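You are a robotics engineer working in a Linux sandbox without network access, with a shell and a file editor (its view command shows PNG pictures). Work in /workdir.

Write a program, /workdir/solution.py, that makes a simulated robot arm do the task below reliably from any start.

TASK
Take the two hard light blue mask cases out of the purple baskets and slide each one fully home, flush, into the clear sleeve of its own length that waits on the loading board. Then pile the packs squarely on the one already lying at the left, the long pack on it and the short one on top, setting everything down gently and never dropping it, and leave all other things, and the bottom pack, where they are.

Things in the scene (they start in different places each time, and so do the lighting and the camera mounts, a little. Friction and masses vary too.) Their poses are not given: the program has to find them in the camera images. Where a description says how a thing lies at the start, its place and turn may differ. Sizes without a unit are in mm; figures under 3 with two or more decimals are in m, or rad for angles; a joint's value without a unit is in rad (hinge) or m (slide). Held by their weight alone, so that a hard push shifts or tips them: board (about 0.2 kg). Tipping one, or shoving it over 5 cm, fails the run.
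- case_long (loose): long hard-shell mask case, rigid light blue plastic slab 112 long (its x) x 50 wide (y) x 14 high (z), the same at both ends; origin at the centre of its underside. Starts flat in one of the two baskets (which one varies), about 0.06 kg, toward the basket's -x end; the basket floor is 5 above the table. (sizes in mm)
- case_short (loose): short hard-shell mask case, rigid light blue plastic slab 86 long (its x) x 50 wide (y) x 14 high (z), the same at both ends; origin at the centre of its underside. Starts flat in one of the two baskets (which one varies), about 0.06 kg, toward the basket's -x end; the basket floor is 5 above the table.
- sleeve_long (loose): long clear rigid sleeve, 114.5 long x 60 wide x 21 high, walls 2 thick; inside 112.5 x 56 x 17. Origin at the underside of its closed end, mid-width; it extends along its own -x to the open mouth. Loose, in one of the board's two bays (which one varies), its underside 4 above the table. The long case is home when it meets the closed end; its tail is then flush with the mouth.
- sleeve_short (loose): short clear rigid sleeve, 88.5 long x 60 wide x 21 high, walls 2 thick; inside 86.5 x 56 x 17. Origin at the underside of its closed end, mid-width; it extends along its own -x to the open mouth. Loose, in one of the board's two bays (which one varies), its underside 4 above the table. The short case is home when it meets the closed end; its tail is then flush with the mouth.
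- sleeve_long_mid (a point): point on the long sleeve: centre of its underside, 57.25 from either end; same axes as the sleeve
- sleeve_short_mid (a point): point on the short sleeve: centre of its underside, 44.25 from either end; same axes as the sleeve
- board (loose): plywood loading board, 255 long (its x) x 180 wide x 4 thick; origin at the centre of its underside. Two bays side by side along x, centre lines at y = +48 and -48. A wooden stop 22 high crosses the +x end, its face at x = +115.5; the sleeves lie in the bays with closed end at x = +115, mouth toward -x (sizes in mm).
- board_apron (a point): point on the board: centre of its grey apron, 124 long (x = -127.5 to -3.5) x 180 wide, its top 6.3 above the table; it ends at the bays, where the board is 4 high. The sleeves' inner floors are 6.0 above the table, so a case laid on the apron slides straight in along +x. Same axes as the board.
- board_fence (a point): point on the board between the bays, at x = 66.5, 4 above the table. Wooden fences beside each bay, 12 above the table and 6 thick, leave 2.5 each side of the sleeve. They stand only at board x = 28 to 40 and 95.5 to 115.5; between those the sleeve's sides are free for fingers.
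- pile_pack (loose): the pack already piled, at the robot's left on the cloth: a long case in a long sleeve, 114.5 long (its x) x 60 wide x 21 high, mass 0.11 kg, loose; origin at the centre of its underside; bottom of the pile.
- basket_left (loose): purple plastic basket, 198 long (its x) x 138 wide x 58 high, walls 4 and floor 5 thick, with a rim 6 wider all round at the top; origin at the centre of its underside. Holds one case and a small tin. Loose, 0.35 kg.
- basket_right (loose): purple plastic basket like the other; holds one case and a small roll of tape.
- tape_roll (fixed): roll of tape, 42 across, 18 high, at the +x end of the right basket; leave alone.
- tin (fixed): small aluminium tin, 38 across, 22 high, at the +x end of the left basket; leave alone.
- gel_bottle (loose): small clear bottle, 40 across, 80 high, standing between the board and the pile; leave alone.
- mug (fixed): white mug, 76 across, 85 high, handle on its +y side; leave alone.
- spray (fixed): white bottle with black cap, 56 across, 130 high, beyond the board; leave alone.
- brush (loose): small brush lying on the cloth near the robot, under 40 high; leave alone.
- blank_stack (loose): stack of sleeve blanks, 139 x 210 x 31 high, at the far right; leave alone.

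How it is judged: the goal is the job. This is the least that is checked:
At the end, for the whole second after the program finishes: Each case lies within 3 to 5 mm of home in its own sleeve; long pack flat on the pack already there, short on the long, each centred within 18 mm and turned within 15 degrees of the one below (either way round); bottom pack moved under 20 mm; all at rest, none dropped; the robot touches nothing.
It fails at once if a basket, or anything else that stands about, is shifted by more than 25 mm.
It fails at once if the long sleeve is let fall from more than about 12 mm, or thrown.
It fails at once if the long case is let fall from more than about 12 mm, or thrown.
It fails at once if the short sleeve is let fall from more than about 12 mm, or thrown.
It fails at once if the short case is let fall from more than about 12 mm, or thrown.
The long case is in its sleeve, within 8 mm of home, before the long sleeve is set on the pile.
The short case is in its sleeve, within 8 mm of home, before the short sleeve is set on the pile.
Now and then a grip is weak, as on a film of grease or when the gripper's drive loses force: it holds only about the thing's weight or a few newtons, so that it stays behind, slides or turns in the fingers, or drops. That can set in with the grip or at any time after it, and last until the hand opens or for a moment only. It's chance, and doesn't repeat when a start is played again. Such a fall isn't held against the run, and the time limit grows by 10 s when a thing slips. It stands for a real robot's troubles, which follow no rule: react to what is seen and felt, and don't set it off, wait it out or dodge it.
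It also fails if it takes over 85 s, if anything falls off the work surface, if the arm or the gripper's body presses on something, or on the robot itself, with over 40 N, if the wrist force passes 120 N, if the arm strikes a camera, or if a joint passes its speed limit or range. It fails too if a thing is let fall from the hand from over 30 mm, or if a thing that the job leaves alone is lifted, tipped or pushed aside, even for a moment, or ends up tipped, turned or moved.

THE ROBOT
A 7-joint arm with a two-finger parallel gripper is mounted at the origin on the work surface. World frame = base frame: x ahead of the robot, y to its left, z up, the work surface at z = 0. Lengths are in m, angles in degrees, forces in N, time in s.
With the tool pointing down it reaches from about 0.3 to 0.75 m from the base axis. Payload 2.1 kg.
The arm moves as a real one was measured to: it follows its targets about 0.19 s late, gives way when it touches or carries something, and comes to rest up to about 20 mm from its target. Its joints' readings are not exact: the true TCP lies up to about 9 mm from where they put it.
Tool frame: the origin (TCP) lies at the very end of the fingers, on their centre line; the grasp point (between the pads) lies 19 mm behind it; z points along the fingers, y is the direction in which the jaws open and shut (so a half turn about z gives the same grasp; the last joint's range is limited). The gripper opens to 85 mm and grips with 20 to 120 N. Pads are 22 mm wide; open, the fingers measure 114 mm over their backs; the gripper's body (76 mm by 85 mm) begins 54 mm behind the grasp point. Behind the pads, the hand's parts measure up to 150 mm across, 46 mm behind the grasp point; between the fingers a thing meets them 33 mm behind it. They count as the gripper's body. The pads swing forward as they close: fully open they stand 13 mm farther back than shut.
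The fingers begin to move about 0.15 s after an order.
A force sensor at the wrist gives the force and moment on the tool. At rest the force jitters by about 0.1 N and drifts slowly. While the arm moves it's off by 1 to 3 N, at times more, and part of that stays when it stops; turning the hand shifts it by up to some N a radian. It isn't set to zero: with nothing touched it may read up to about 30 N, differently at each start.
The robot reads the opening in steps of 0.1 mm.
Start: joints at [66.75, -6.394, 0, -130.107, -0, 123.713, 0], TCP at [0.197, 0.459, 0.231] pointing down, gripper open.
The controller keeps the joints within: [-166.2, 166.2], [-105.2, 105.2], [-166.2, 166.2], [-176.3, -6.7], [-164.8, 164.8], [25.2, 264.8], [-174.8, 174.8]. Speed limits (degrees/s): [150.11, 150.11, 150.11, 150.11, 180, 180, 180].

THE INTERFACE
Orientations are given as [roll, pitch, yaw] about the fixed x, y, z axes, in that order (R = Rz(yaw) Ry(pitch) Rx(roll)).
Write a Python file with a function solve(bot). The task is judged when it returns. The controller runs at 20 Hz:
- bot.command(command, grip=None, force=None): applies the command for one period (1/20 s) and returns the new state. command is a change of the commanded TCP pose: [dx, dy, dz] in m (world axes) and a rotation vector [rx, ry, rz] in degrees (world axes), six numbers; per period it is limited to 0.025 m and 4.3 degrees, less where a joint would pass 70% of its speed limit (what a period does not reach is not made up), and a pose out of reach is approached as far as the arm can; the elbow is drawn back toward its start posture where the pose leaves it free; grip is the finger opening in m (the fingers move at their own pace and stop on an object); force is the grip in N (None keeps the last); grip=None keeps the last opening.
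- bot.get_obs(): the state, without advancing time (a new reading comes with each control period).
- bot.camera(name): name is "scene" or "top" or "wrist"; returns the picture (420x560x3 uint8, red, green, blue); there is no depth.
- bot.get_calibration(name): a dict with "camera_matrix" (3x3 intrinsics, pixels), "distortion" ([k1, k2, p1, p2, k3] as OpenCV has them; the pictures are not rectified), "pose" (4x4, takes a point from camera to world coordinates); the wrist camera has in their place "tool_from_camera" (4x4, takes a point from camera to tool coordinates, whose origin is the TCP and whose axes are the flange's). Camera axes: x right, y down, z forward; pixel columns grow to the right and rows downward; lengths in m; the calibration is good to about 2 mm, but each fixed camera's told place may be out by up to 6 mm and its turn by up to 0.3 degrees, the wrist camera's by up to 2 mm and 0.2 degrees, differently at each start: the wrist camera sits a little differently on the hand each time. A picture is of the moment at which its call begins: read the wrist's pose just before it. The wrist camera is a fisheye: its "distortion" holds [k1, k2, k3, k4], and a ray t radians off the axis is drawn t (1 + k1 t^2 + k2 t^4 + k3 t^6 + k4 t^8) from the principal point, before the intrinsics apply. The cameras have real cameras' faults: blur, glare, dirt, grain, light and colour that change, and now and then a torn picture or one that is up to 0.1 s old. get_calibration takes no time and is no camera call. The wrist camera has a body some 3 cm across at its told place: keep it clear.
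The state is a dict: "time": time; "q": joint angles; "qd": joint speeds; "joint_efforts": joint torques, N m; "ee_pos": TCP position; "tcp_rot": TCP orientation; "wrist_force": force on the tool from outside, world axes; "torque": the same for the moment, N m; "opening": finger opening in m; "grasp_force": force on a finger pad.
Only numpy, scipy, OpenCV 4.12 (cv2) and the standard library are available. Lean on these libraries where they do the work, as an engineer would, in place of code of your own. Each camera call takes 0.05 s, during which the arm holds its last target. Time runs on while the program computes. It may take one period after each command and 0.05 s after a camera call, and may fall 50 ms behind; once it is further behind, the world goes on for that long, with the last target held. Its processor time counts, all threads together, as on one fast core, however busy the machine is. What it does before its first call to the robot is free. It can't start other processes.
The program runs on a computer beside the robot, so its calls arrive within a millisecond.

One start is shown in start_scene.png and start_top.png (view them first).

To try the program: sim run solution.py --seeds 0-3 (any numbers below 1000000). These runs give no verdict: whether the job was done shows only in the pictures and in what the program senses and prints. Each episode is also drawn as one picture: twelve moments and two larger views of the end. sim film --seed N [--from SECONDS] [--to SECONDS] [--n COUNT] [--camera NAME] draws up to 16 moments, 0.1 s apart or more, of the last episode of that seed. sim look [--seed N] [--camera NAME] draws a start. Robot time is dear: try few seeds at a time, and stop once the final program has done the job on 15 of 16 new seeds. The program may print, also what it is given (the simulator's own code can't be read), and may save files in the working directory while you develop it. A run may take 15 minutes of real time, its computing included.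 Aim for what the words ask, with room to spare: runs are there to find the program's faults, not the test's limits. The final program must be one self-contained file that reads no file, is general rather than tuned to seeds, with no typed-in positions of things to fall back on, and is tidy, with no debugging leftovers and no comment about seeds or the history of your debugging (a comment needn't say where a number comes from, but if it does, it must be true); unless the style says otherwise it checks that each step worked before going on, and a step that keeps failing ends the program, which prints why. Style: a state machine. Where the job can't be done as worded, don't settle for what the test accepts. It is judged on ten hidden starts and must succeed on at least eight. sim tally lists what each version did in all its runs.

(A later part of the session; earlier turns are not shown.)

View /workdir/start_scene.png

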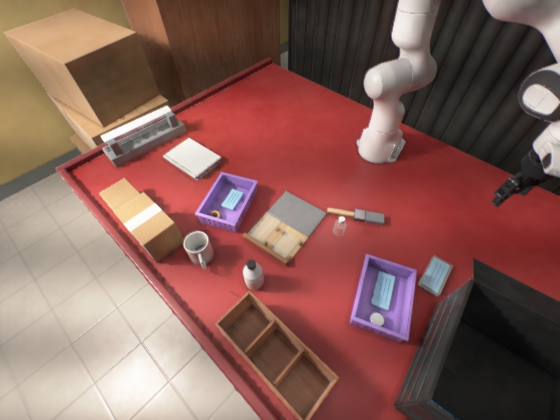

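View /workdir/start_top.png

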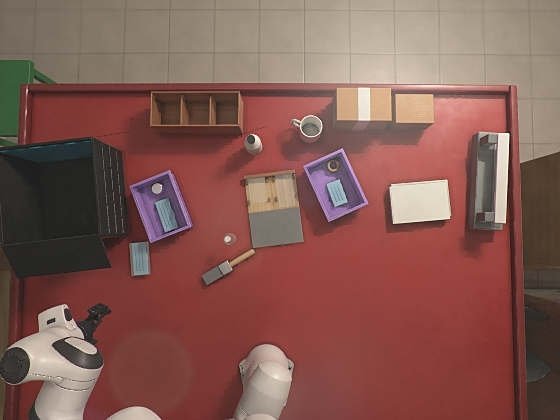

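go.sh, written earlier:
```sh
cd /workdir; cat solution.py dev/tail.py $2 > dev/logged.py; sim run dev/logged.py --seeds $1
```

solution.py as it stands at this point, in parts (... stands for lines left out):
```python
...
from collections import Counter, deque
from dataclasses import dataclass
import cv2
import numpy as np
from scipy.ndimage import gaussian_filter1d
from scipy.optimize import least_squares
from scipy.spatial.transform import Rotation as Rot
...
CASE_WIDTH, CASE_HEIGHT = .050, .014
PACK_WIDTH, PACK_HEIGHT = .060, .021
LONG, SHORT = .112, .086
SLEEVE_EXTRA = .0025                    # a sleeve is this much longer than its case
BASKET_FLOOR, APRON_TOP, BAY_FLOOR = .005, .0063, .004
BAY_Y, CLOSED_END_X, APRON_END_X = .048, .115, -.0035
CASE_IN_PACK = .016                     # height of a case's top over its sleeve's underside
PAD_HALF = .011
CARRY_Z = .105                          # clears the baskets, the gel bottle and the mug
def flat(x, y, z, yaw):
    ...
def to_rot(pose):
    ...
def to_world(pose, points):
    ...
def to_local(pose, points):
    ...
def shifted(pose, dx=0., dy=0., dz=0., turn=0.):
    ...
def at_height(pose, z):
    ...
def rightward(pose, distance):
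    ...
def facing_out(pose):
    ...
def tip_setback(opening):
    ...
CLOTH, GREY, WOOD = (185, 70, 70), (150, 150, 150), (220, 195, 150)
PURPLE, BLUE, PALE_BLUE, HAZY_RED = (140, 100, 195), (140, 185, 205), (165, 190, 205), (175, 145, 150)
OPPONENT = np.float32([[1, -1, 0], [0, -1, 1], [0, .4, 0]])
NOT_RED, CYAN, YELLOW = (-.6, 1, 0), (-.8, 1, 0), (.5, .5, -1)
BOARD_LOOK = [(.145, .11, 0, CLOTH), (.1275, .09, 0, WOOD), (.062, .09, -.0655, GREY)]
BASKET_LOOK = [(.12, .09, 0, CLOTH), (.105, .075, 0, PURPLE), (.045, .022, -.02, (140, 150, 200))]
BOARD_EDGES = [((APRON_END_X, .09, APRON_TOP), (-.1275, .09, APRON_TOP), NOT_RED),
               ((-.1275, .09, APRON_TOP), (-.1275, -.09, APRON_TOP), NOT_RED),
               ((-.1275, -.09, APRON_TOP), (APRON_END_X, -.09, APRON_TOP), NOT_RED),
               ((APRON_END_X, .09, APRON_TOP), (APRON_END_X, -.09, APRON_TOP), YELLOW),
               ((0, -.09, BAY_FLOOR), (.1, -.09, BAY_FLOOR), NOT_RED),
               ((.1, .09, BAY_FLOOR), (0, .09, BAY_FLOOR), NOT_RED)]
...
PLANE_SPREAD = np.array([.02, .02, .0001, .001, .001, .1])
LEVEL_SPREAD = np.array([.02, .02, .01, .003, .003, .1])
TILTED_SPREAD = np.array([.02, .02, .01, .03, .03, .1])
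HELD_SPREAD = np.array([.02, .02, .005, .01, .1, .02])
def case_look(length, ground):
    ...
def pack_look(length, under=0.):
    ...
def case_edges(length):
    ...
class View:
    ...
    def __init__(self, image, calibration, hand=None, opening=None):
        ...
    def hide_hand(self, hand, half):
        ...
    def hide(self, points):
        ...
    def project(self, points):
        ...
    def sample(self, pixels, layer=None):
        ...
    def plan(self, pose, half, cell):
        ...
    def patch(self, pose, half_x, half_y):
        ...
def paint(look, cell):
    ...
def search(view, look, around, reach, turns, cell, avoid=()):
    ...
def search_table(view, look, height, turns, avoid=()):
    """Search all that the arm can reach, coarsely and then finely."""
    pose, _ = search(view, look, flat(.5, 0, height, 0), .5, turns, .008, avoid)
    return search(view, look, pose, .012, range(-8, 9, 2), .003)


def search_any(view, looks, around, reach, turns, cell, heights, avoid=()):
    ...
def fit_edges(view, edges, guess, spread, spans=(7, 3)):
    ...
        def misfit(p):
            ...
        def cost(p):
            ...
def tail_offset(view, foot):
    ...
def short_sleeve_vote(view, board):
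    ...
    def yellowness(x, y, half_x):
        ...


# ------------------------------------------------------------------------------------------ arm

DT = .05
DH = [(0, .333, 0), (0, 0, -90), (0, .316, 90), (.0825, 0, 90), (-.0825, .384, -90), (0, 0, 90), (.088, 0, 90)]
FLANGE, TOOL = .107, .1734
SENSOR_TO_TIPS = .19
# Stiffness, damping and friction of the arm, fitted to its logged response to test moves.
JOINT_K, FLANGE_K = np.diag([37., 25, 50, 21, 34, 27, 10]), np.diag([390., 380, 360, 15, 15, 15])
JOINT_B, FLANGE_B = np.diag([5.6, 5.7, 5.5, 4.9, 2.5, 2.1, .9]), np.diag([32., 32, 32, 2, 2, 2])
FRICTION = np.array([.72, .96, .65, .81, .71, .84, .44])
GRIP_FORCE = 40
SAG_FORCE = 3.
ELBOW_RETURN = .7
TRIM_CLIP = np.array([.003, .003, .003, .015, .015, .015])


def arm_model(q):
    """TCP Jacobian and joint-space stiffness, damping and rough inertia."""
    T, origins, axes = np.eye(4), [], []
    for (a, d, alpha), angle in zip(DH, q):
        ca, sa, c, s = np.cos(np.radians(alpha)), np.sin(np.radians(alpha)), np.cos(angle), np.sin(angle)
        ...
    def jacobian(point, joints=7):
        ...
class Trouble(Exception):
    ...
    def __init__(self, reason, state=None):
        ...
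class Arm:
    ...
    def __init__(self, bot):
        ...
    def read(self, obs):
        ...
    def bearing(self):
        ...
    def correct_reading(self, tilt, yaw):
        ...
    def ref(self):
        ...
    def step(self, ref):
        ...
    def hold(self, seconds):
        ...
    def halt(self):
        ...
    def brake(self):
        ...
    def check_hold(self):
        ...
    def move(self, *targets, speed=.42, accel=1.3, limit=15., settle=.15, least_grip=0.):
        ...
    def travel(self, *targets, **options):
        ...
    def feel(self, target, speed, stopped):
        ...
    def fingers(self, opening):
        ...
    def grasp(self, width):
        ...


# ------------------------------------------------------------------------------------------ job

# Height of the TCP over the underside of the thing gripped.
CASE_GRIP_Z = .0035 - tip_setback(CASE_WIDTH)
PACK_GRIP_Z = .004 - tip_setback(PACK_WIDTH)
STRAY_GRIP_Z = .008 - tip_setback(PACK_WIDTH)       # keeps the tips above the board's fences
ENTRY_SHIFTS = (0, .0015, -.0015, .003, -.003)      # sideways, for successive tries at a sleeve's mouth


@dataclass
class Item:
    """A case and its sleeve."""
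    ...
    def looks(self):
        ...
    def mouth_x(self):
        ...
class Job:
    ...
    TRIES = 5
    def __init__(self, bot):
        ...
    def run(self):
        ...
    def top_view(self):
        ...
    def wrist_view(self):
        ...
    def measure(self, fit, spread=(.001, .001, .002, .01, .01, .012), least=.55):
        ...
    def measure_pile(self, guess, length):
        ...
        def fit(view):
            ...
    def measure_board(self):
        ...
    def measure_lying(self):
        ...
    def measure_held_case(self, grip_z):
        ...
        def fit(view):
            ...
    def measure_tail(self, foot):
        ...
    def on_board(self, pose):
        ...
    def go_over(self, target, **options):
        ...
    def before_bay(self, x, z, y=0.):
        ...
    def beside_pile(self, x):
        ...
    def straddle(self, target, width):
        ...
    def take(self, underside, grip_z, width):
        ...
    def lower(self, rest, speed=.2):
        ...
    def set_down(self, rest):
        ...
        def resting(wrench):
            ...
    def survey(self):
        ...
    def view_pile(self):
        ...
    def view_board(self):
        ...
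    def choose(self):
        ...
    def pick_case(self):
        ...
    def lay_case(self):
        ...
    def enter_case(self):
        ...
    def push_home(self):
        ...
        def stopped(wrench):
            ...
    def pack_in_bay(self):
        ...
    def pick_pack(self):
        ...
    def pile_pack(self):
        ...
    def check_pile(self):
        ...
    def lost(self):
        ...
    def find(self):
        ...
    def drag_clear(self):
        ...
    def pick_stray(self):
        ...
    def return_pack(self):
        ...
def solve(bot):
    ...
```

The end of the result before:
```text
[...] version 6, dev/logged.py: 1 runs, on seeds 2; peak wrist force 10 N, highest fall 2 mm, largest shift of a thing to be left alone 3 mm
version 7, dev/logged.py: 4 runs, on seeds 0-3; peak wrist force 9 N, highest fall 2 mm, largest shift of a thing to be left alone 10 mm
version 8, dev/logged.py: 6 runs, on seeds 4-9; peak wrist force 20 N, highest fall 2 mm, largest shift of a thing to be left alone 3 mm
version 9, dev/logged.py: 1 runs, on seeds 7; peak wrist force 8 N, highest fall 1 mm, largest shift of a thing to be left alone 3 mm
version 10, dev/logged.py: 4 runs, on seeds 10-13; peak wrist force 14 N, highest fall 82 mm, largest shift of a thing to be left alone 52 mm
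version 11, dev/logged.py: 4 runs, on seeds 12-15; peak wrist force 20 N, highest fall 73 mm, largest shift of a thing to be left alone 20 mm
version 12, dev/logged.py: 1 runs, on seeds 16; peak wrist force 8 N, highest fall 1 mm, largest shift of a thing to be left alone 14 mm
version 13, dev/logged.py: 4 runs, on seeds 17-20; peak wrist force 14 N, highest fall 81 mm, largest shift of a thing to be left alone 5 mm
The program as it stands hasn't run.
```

```bash
cd /workdir && python3 - <<'E'
s=open('solution.py').read()
def r(a,b):
    global s
    assert s.count(a)==1,a
    s=s.replace(a,b)
r("""SENSOR_TO_TIPS = .19
""","""SENSOR_TO_TIPS = .19                    # lever arm of a finger tip's force in the wrist's moment
GRIP_FORCE = 40

""")
r("""GRIP_FORCE = 40
SAG_FORCE = 3.
ELBOW_RETURN = .7
TRIM_CLIP = np.array([.003, .003, .003, .015, .015, .015])
""","""
SAG_FORCE = 3.                          # upward, against the arm's droop
ELBOW_RETURN = .7                       # per second: the controller's own pull on the elbow
TRIM_CLIP = np.array([.003, .003, .003, .015, .015, .015])      # most error the integrator takes in
""")
r("# keeps the tips above the board's fences","# leaves room for error in a fallen pack's height")
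r("Search all that the arm can reach, coarsely and then finely.","Search the table ahead of the robot, coarsely and then finely.")
open('solution.py','w').write(s)
E
python3 -c "import ast;ast.parse(open('/workdir/solution.py').read())"; sim run solution.py --seeds 100-103
```

```text
seed 100: ran (63.95 s, 0.25 s of it while the program computed)
  peaks (forces smoothed over 0.04 s; joint_speed as a share of its limit): {'wrist_N': 8.06, 'joint_speed': 0.46}
  printed:
    Both packs are piled, at 62.6 s.
seed 101: ran (64.17 s, 0.22 s of it while the program computed)
  peaks (forces smoothed over 0.04 s; joint_speed as a share of its limit): {'wrist_N': 7.45, 'joint_speed': 0.43}
  printed:
    Both packs are piled, at 62.8 s.
seed 102: ran (59.83 s, 0.23 s of it while the program computed)
  peaks (forces smoothed over 0.04 s; joint_speed as a share of its limit): {'wrist_N': 8.13, 'joint_speed': 0.41}
  printed:
    Both packs are piled, at 58.5 s.
seed 103: ran (67.83 s, 0.23 s of it while the program computed)
  peaks (forces smoothed over 0.04 s; joint_speed as a share of its limit): {'wrist_N': 9.41, 'joint_speed': 0.42}
  printed:
    27.2 s: the grip is not sound, so it is taken afresh
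    27.5 s, pick_pack (long): it slipped from the fingers
    Both packs are piled, at 66.5 s.
seed 100 drawn, picture: /workdir/pics/film_35_100.png
seed 101 drawn, picture: /workdir/pics/film_35_101.png
seed 102 drawn, picture: /workdir/pics/film_35_102.png
seed 103 drawn, picture: /workdir/pics/film_35_103.png
4 run
```

View /workdir/pics/film_35_100.png

View /workdir/pics/film_35_101.png

View /workdir/pics/film_35_102.png

View /workdir/pics/film_35_103.png

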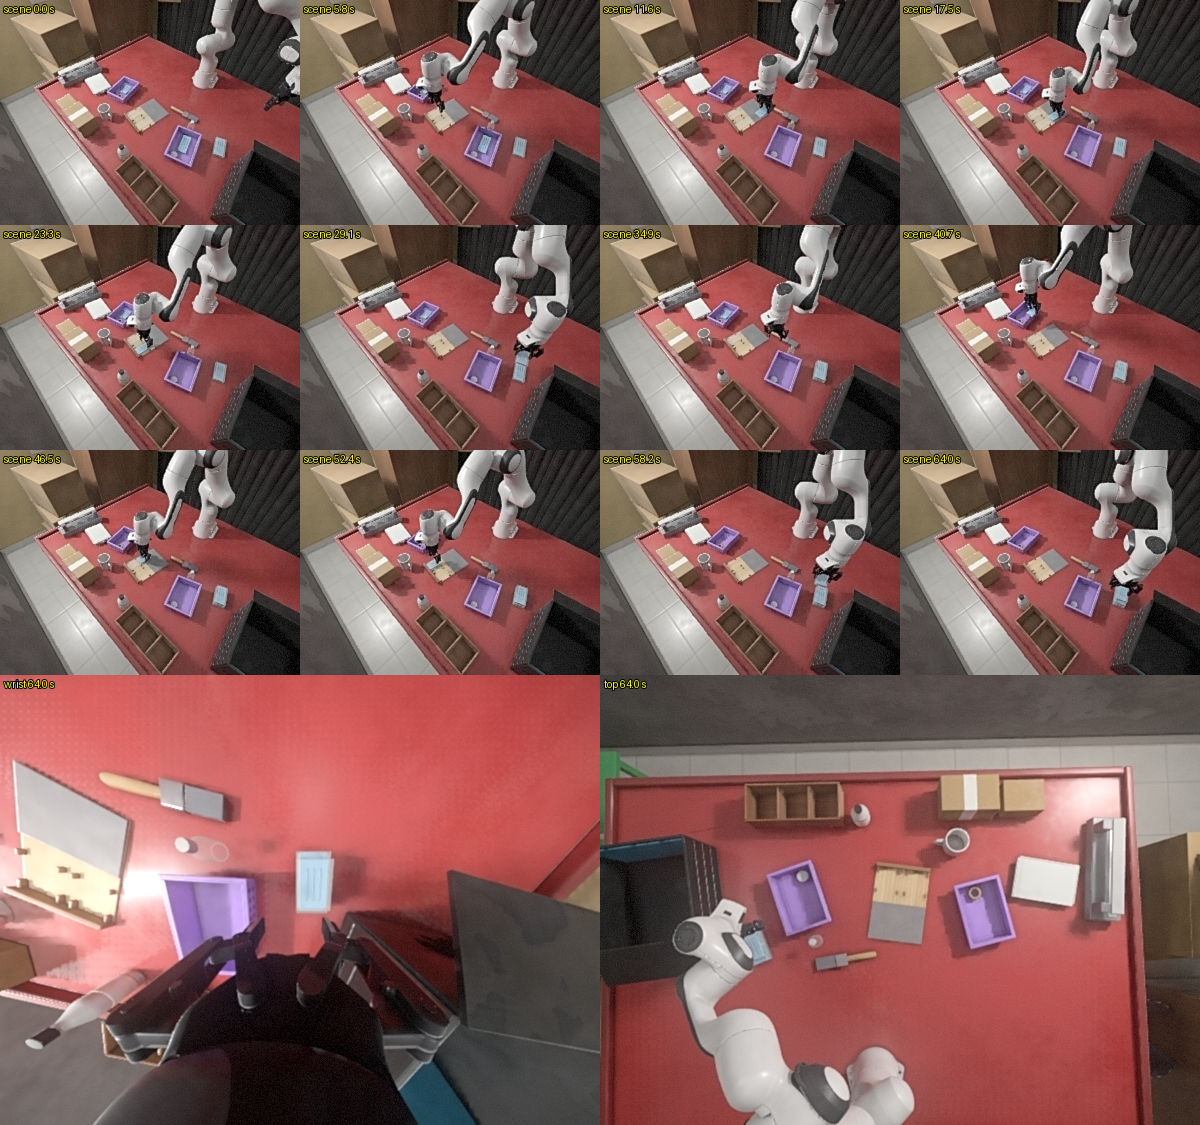

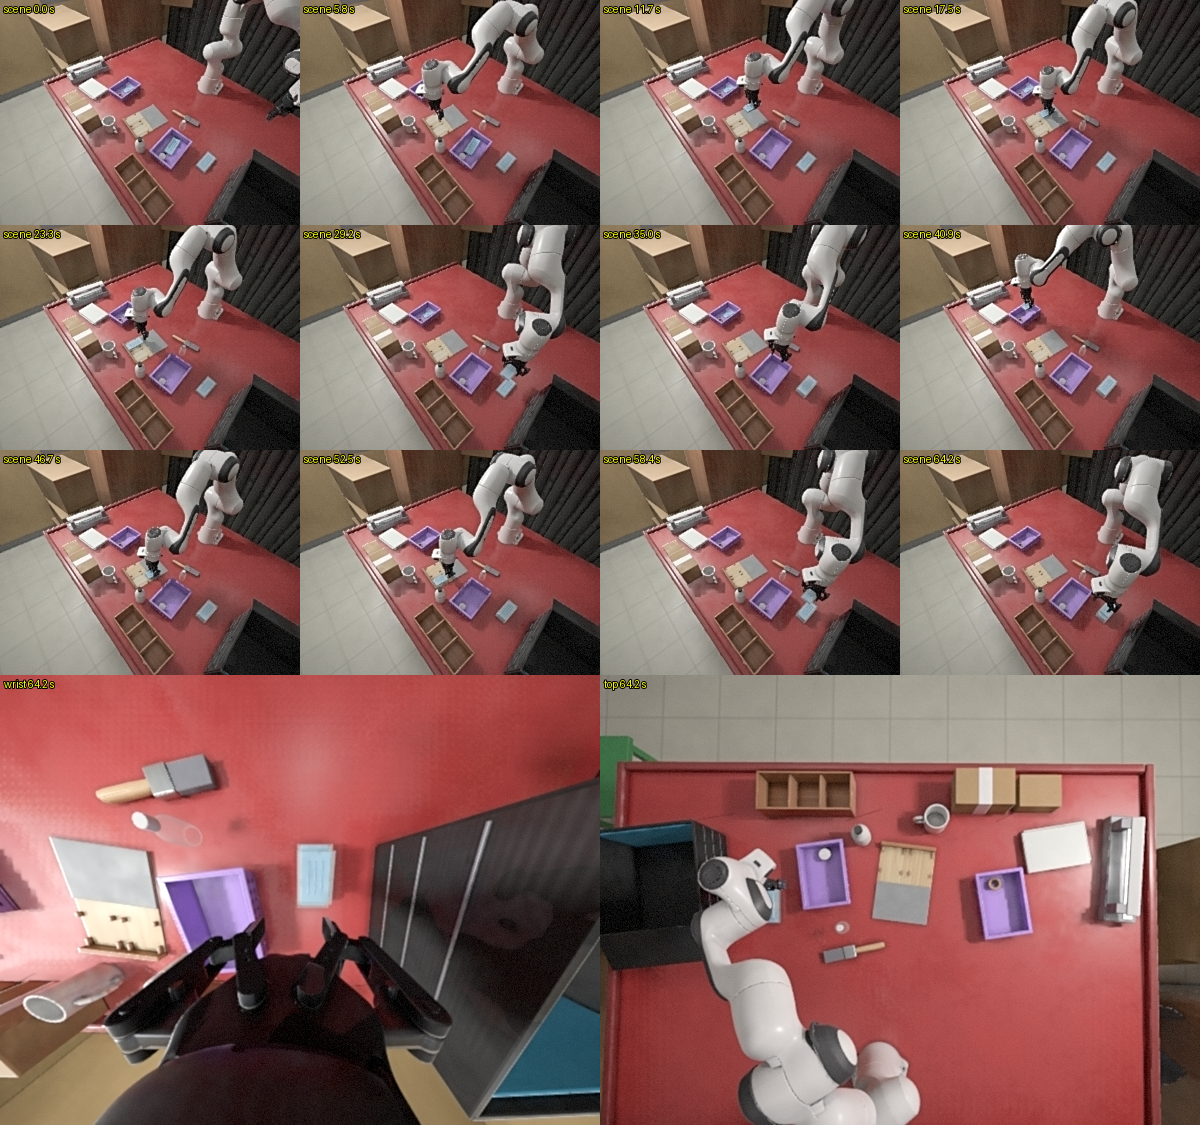

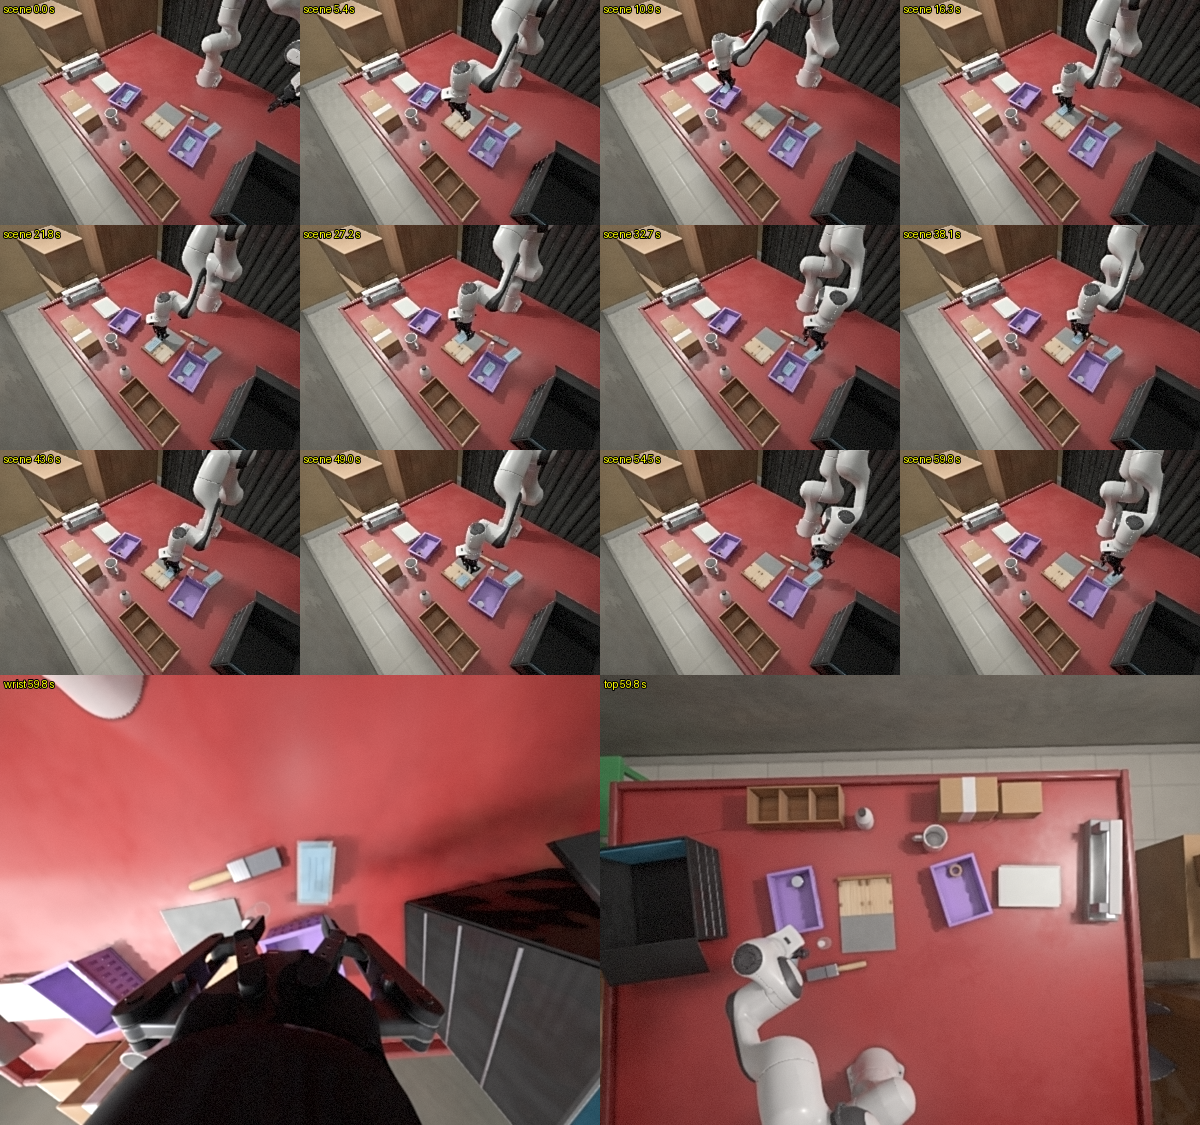

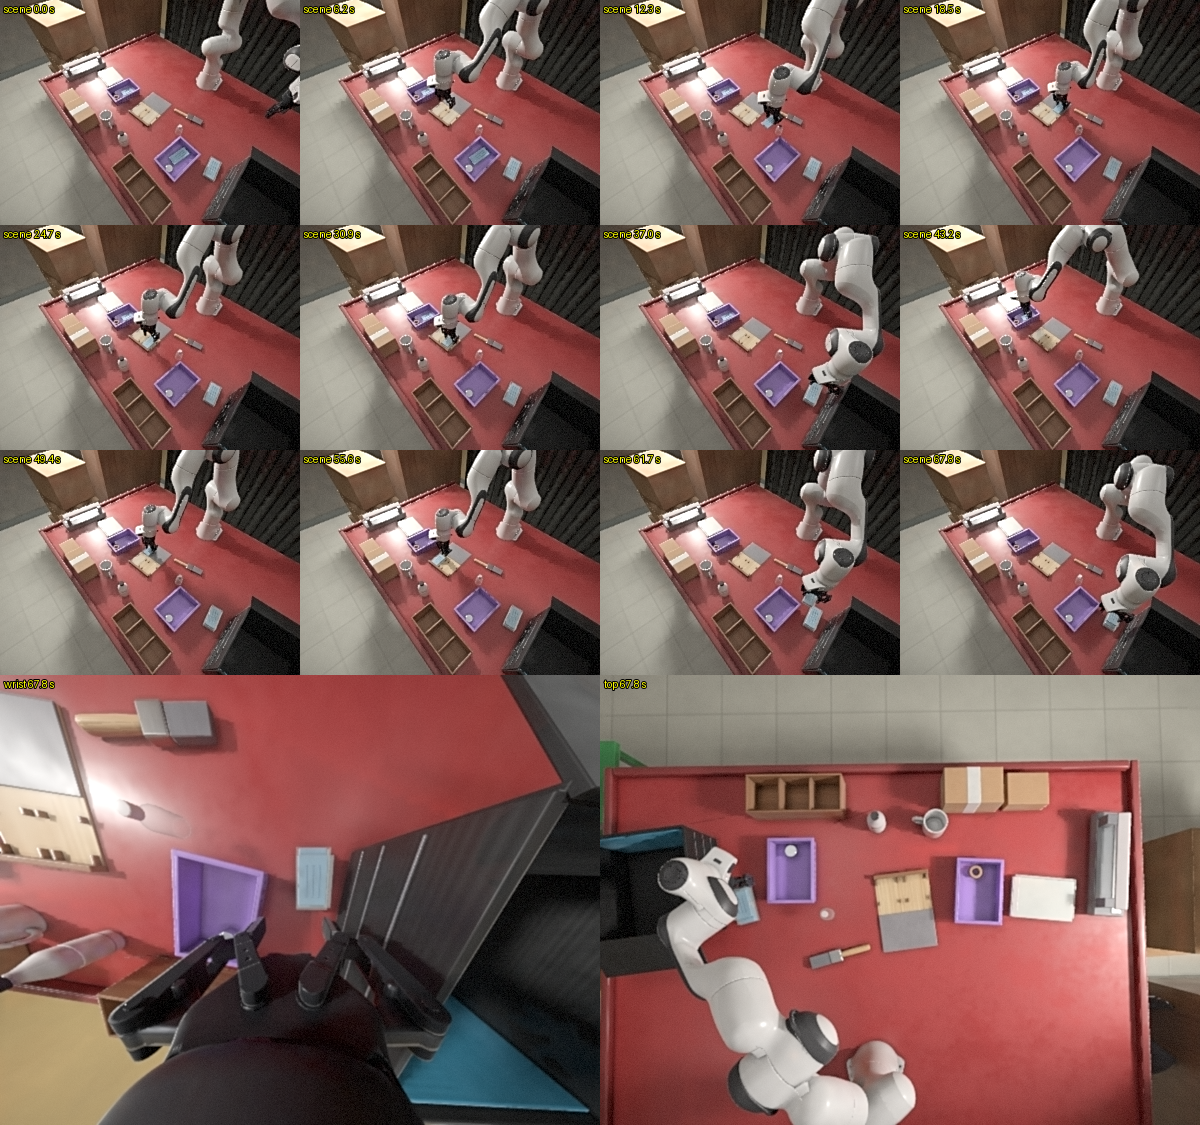

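```bash
cd /workdir && sim film --seed 103 --from 63 --to 67.8 --n 4 --camera scene; sim film --seed 103 --from 63 --to 67.8 --n 4 --camera wrist; ls dev/runs | head -50; cat dev/go.sh
```

```text
picture: /workdir/pics/part_4_103.png
picture: /workdir/pics/part_5_103.png
0915.pkl
1346.pkl
1350.pkl
1434.pkl
1818.pkl
2378.pkl
3017.pkl
4691.pkl
5477.pkl
5558.pkl
6005.pkl
6112.pkl
6409.pkl
6878.pkl
7546.pkl
7697.pkl
8364.pkl
9780.pkl
cd /workdir; cat solution.py dev/tail.py $2 > dev/logged.py; sim run dev/logged.py --seeds $1
```

View /workdir/pics/part_4_103.png

View /workdir/pics/part_5_103.png

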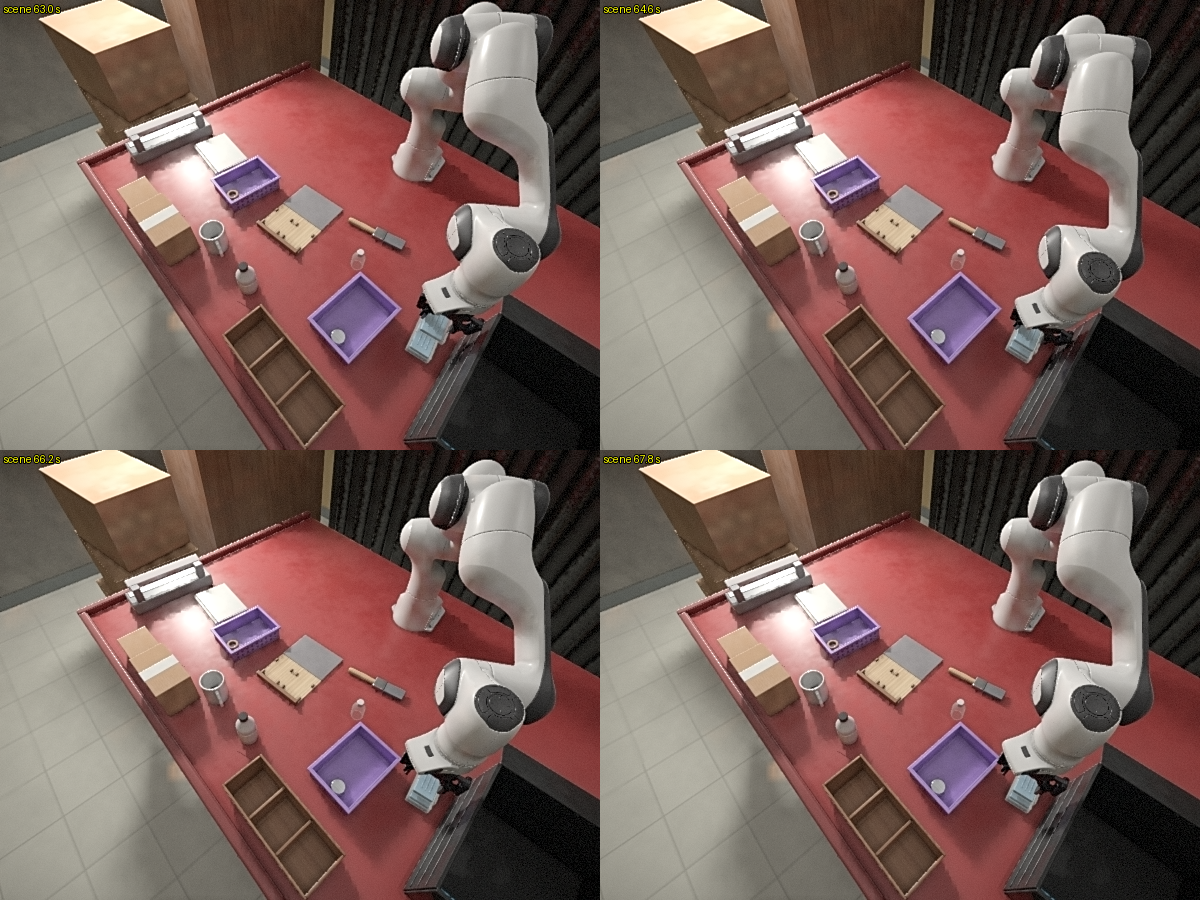

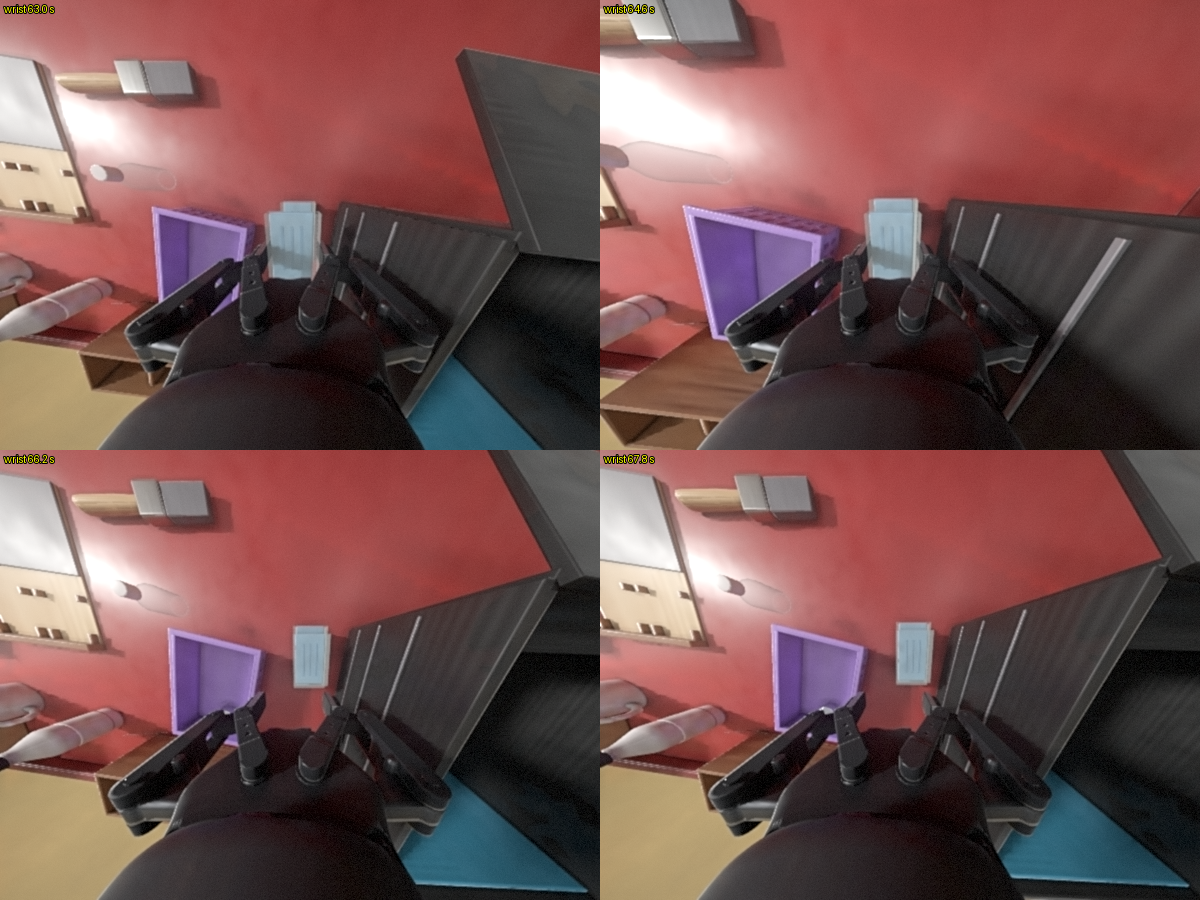

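```bash
cd /workdir && sim run solution.py --seeds 104-107
```

```text
seed 104: ran (62.86 s, 0.21 s of it while the program computed)
  peaks (forces smoothed over 0.04 s; joint_speed as a share of its limit): {'wrist_N': 11.69, 'joint_speed': 0.51}
  printed:
    52.8 s: the grip is not sound, so it is taken afresh
    Both packs are piled, at 61.5 s.
seed 105: ran (61.83 s, 0.23 s of it while the program computed)
  peaks (forces smoothed over 0.04 s; joint_speed as a share of its limit): {'wrist_N': 8.54, 'joint_speed': 0.5}
  printed:
    Both packs are piled, at 60.5 s.
seed 106: ran (65.11 s, 0.21 s of it while the program computed)
  peaks (forces smoothed over 0.04 s; joint_speed as a share of its limit): {'wrist_N': 7.26, 'joint_speed': 0.43}
  printed:
    25.8 s: the grip is not sound, so it is taken afresh
    Both packs are piled, at 63.8 s.
seed 107: ran (65.59 s, 0.24 s of it while the program computed)
  peaks (forces smoothed over 0.04 s; joint_speed as a share of its limit): {'wrist_N': 9.15, 'joint_speed': 0.53}
  printed:
    27.7 s: the grip is not sound, so it is taken afresh
    Both packs are piled, at 64.2 s.
seed 104 drawn, picture: /workdir/pics/film_39_104.png
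seed 105 drawn, picture: /workdir/pics/film_39_105.png
seed 106 drawn, picture: /workdir/pics/film_39_106.png
seed 107 drawn, picture: /workdir/pics/film_39_107.png
4 run
```

View /workdir/pics/film_39_104.png

View /workdir/pics/film_39_105.png

View /workdir/pics/film_39_106.png

View /workdir/pics/film_39_107.png

```bash
cd /workdir && sim tally | tail -2
```

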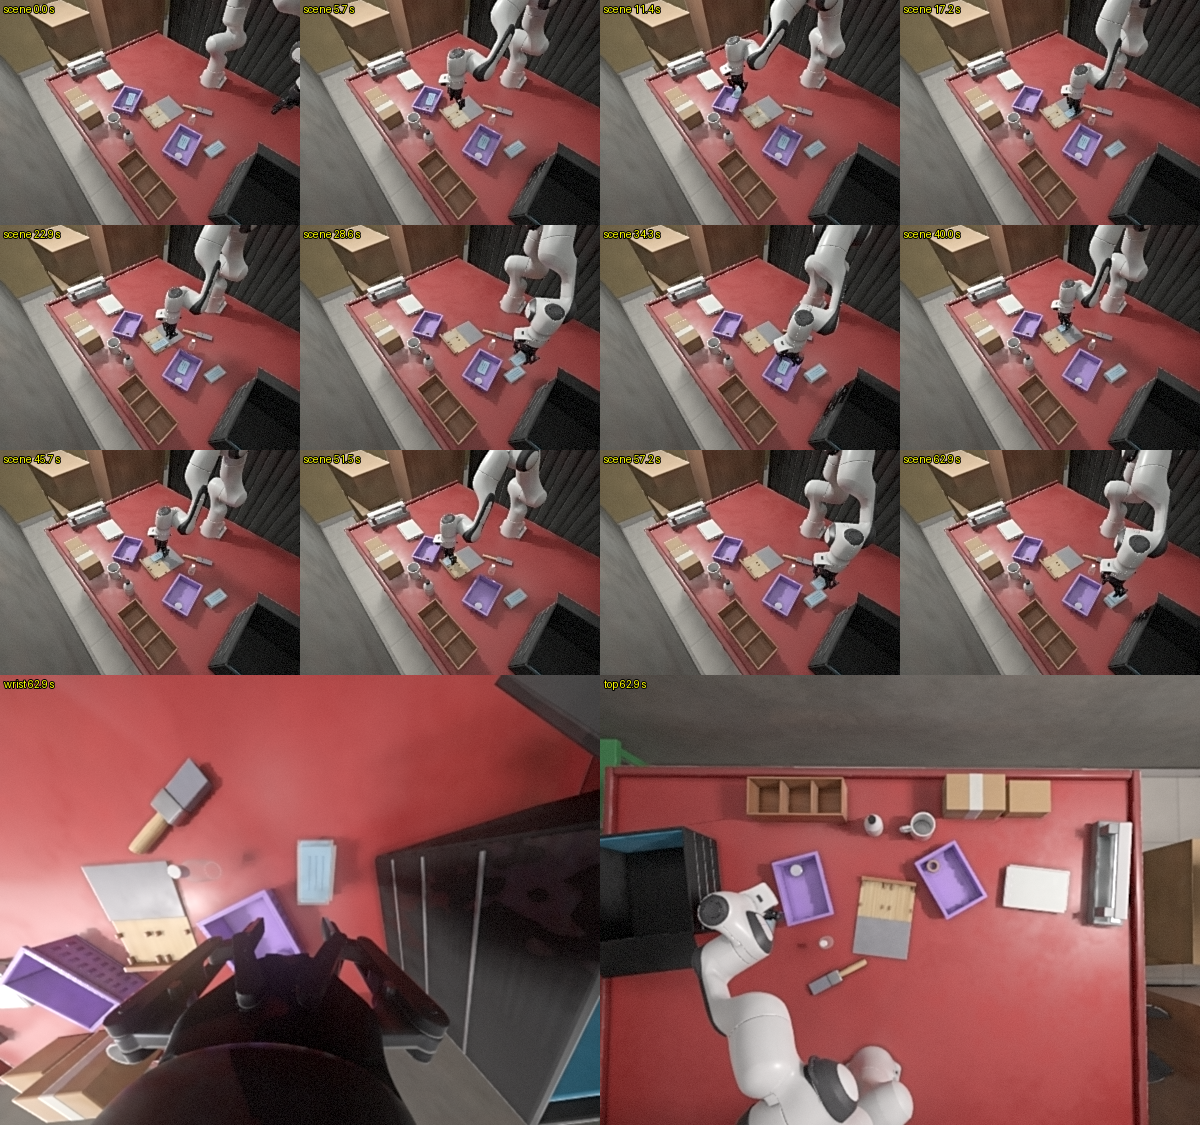

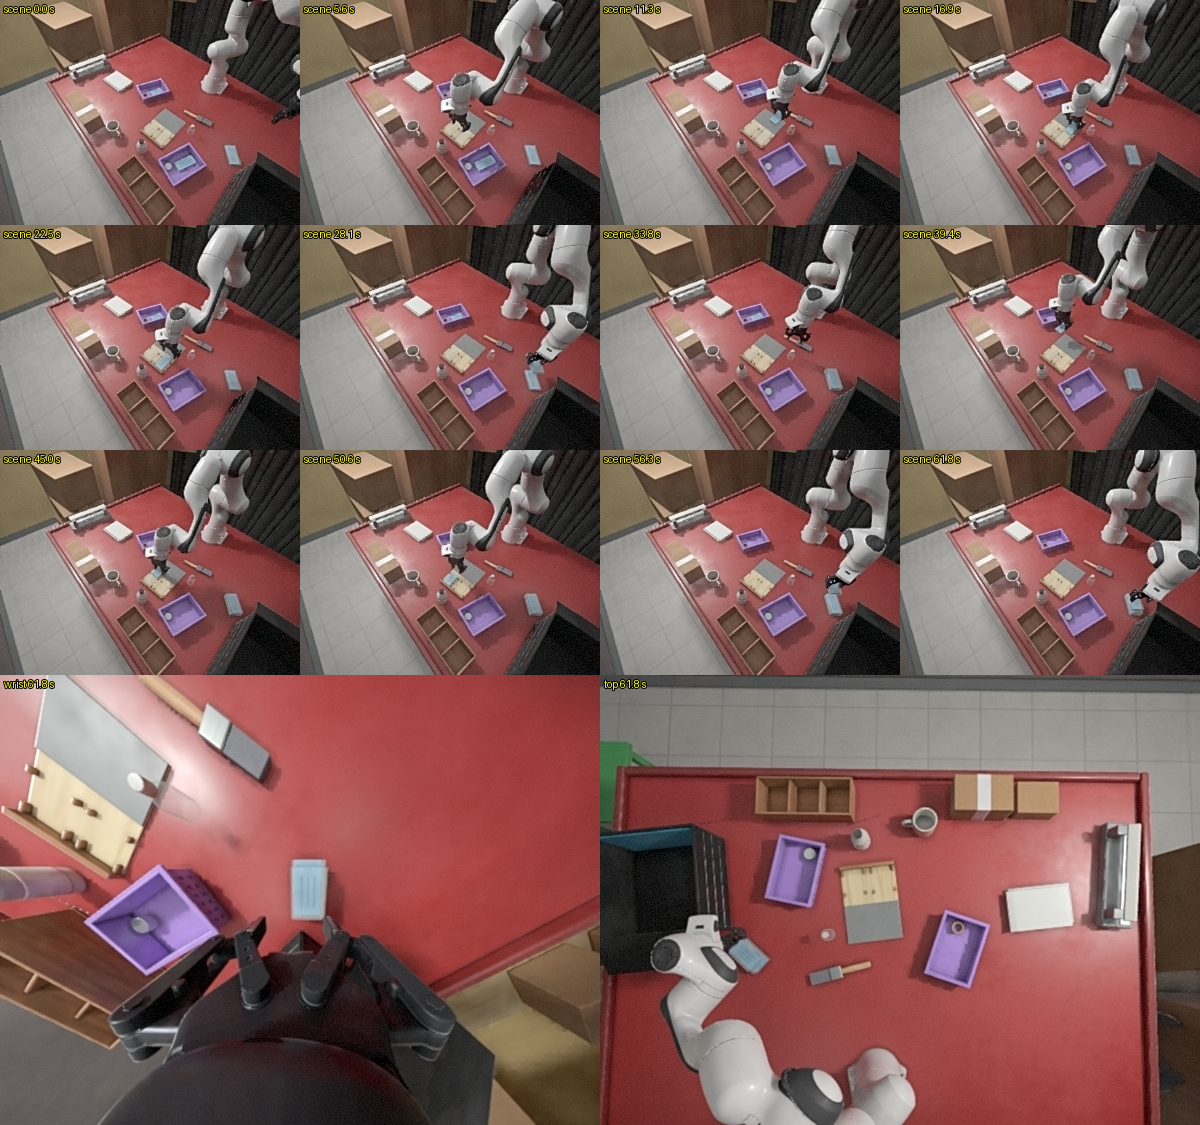

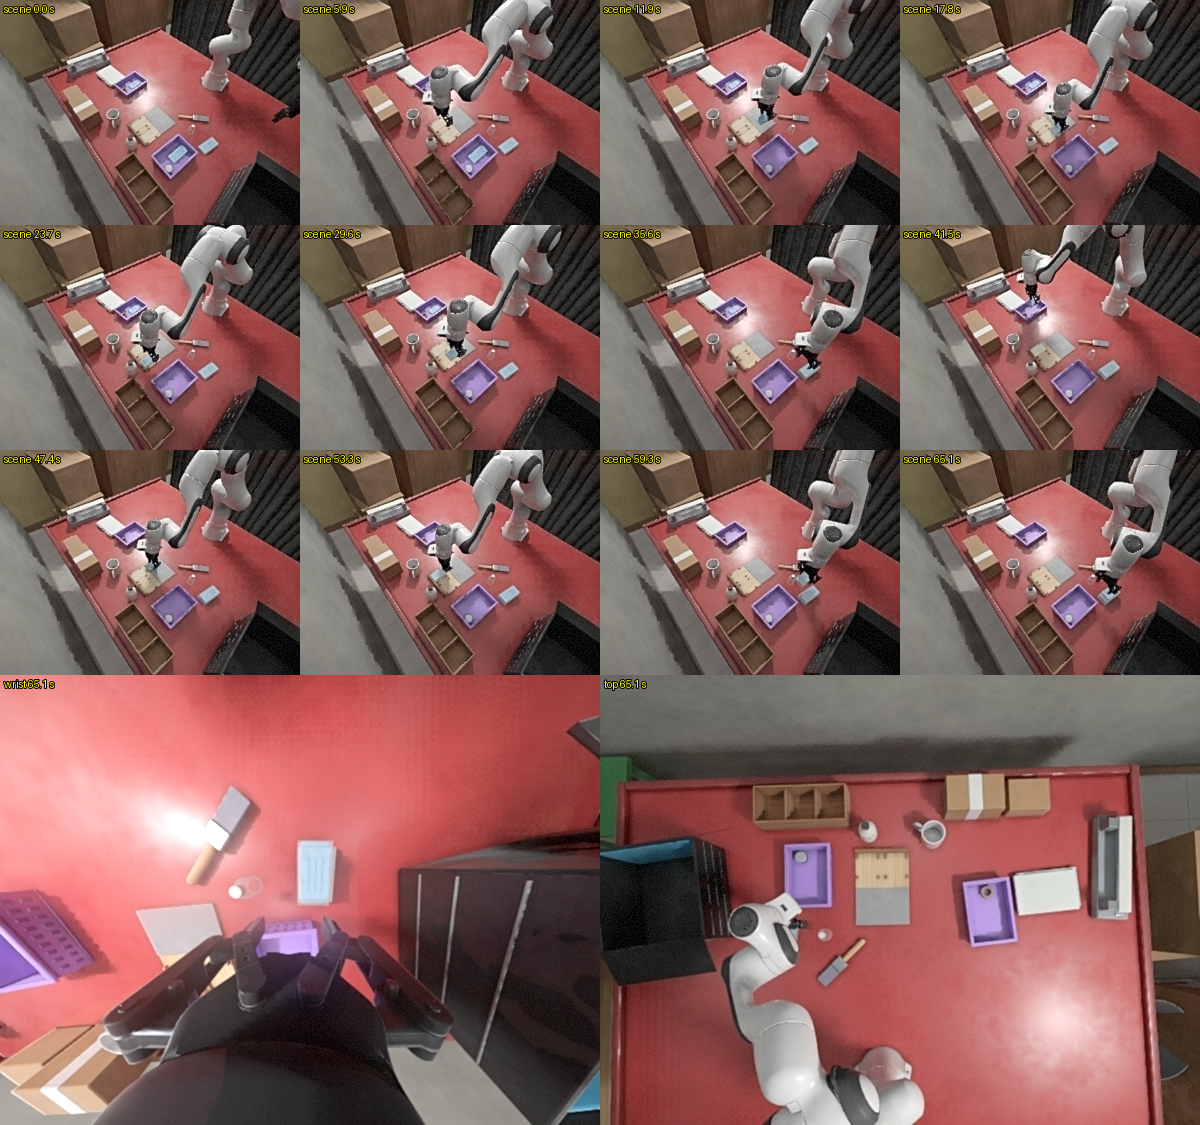

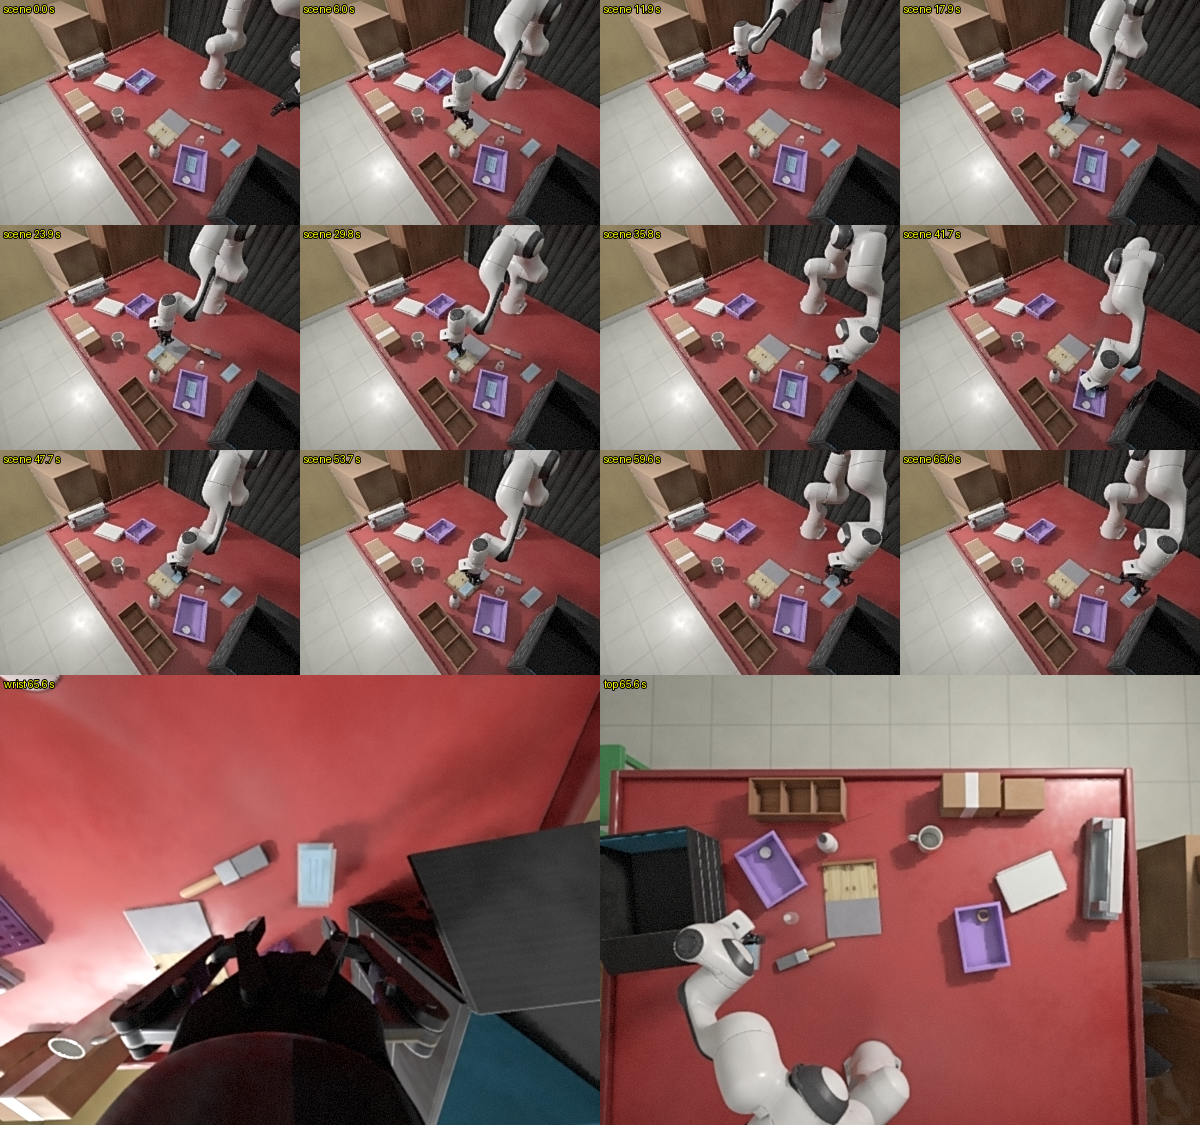

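```text
version 13, dev/logged.py: 4 runs, on seeds 17-20; peak wrist force 14 N, highest fall 81 mm, largest shift of a thing to be left alone 5 mm
version 14, solution.py as it stands: 8 runs, on seeds 100-107; peak wrist force 12 N, highest fall 2 mm, largest shift of a thing to be left alone 3 mm
```

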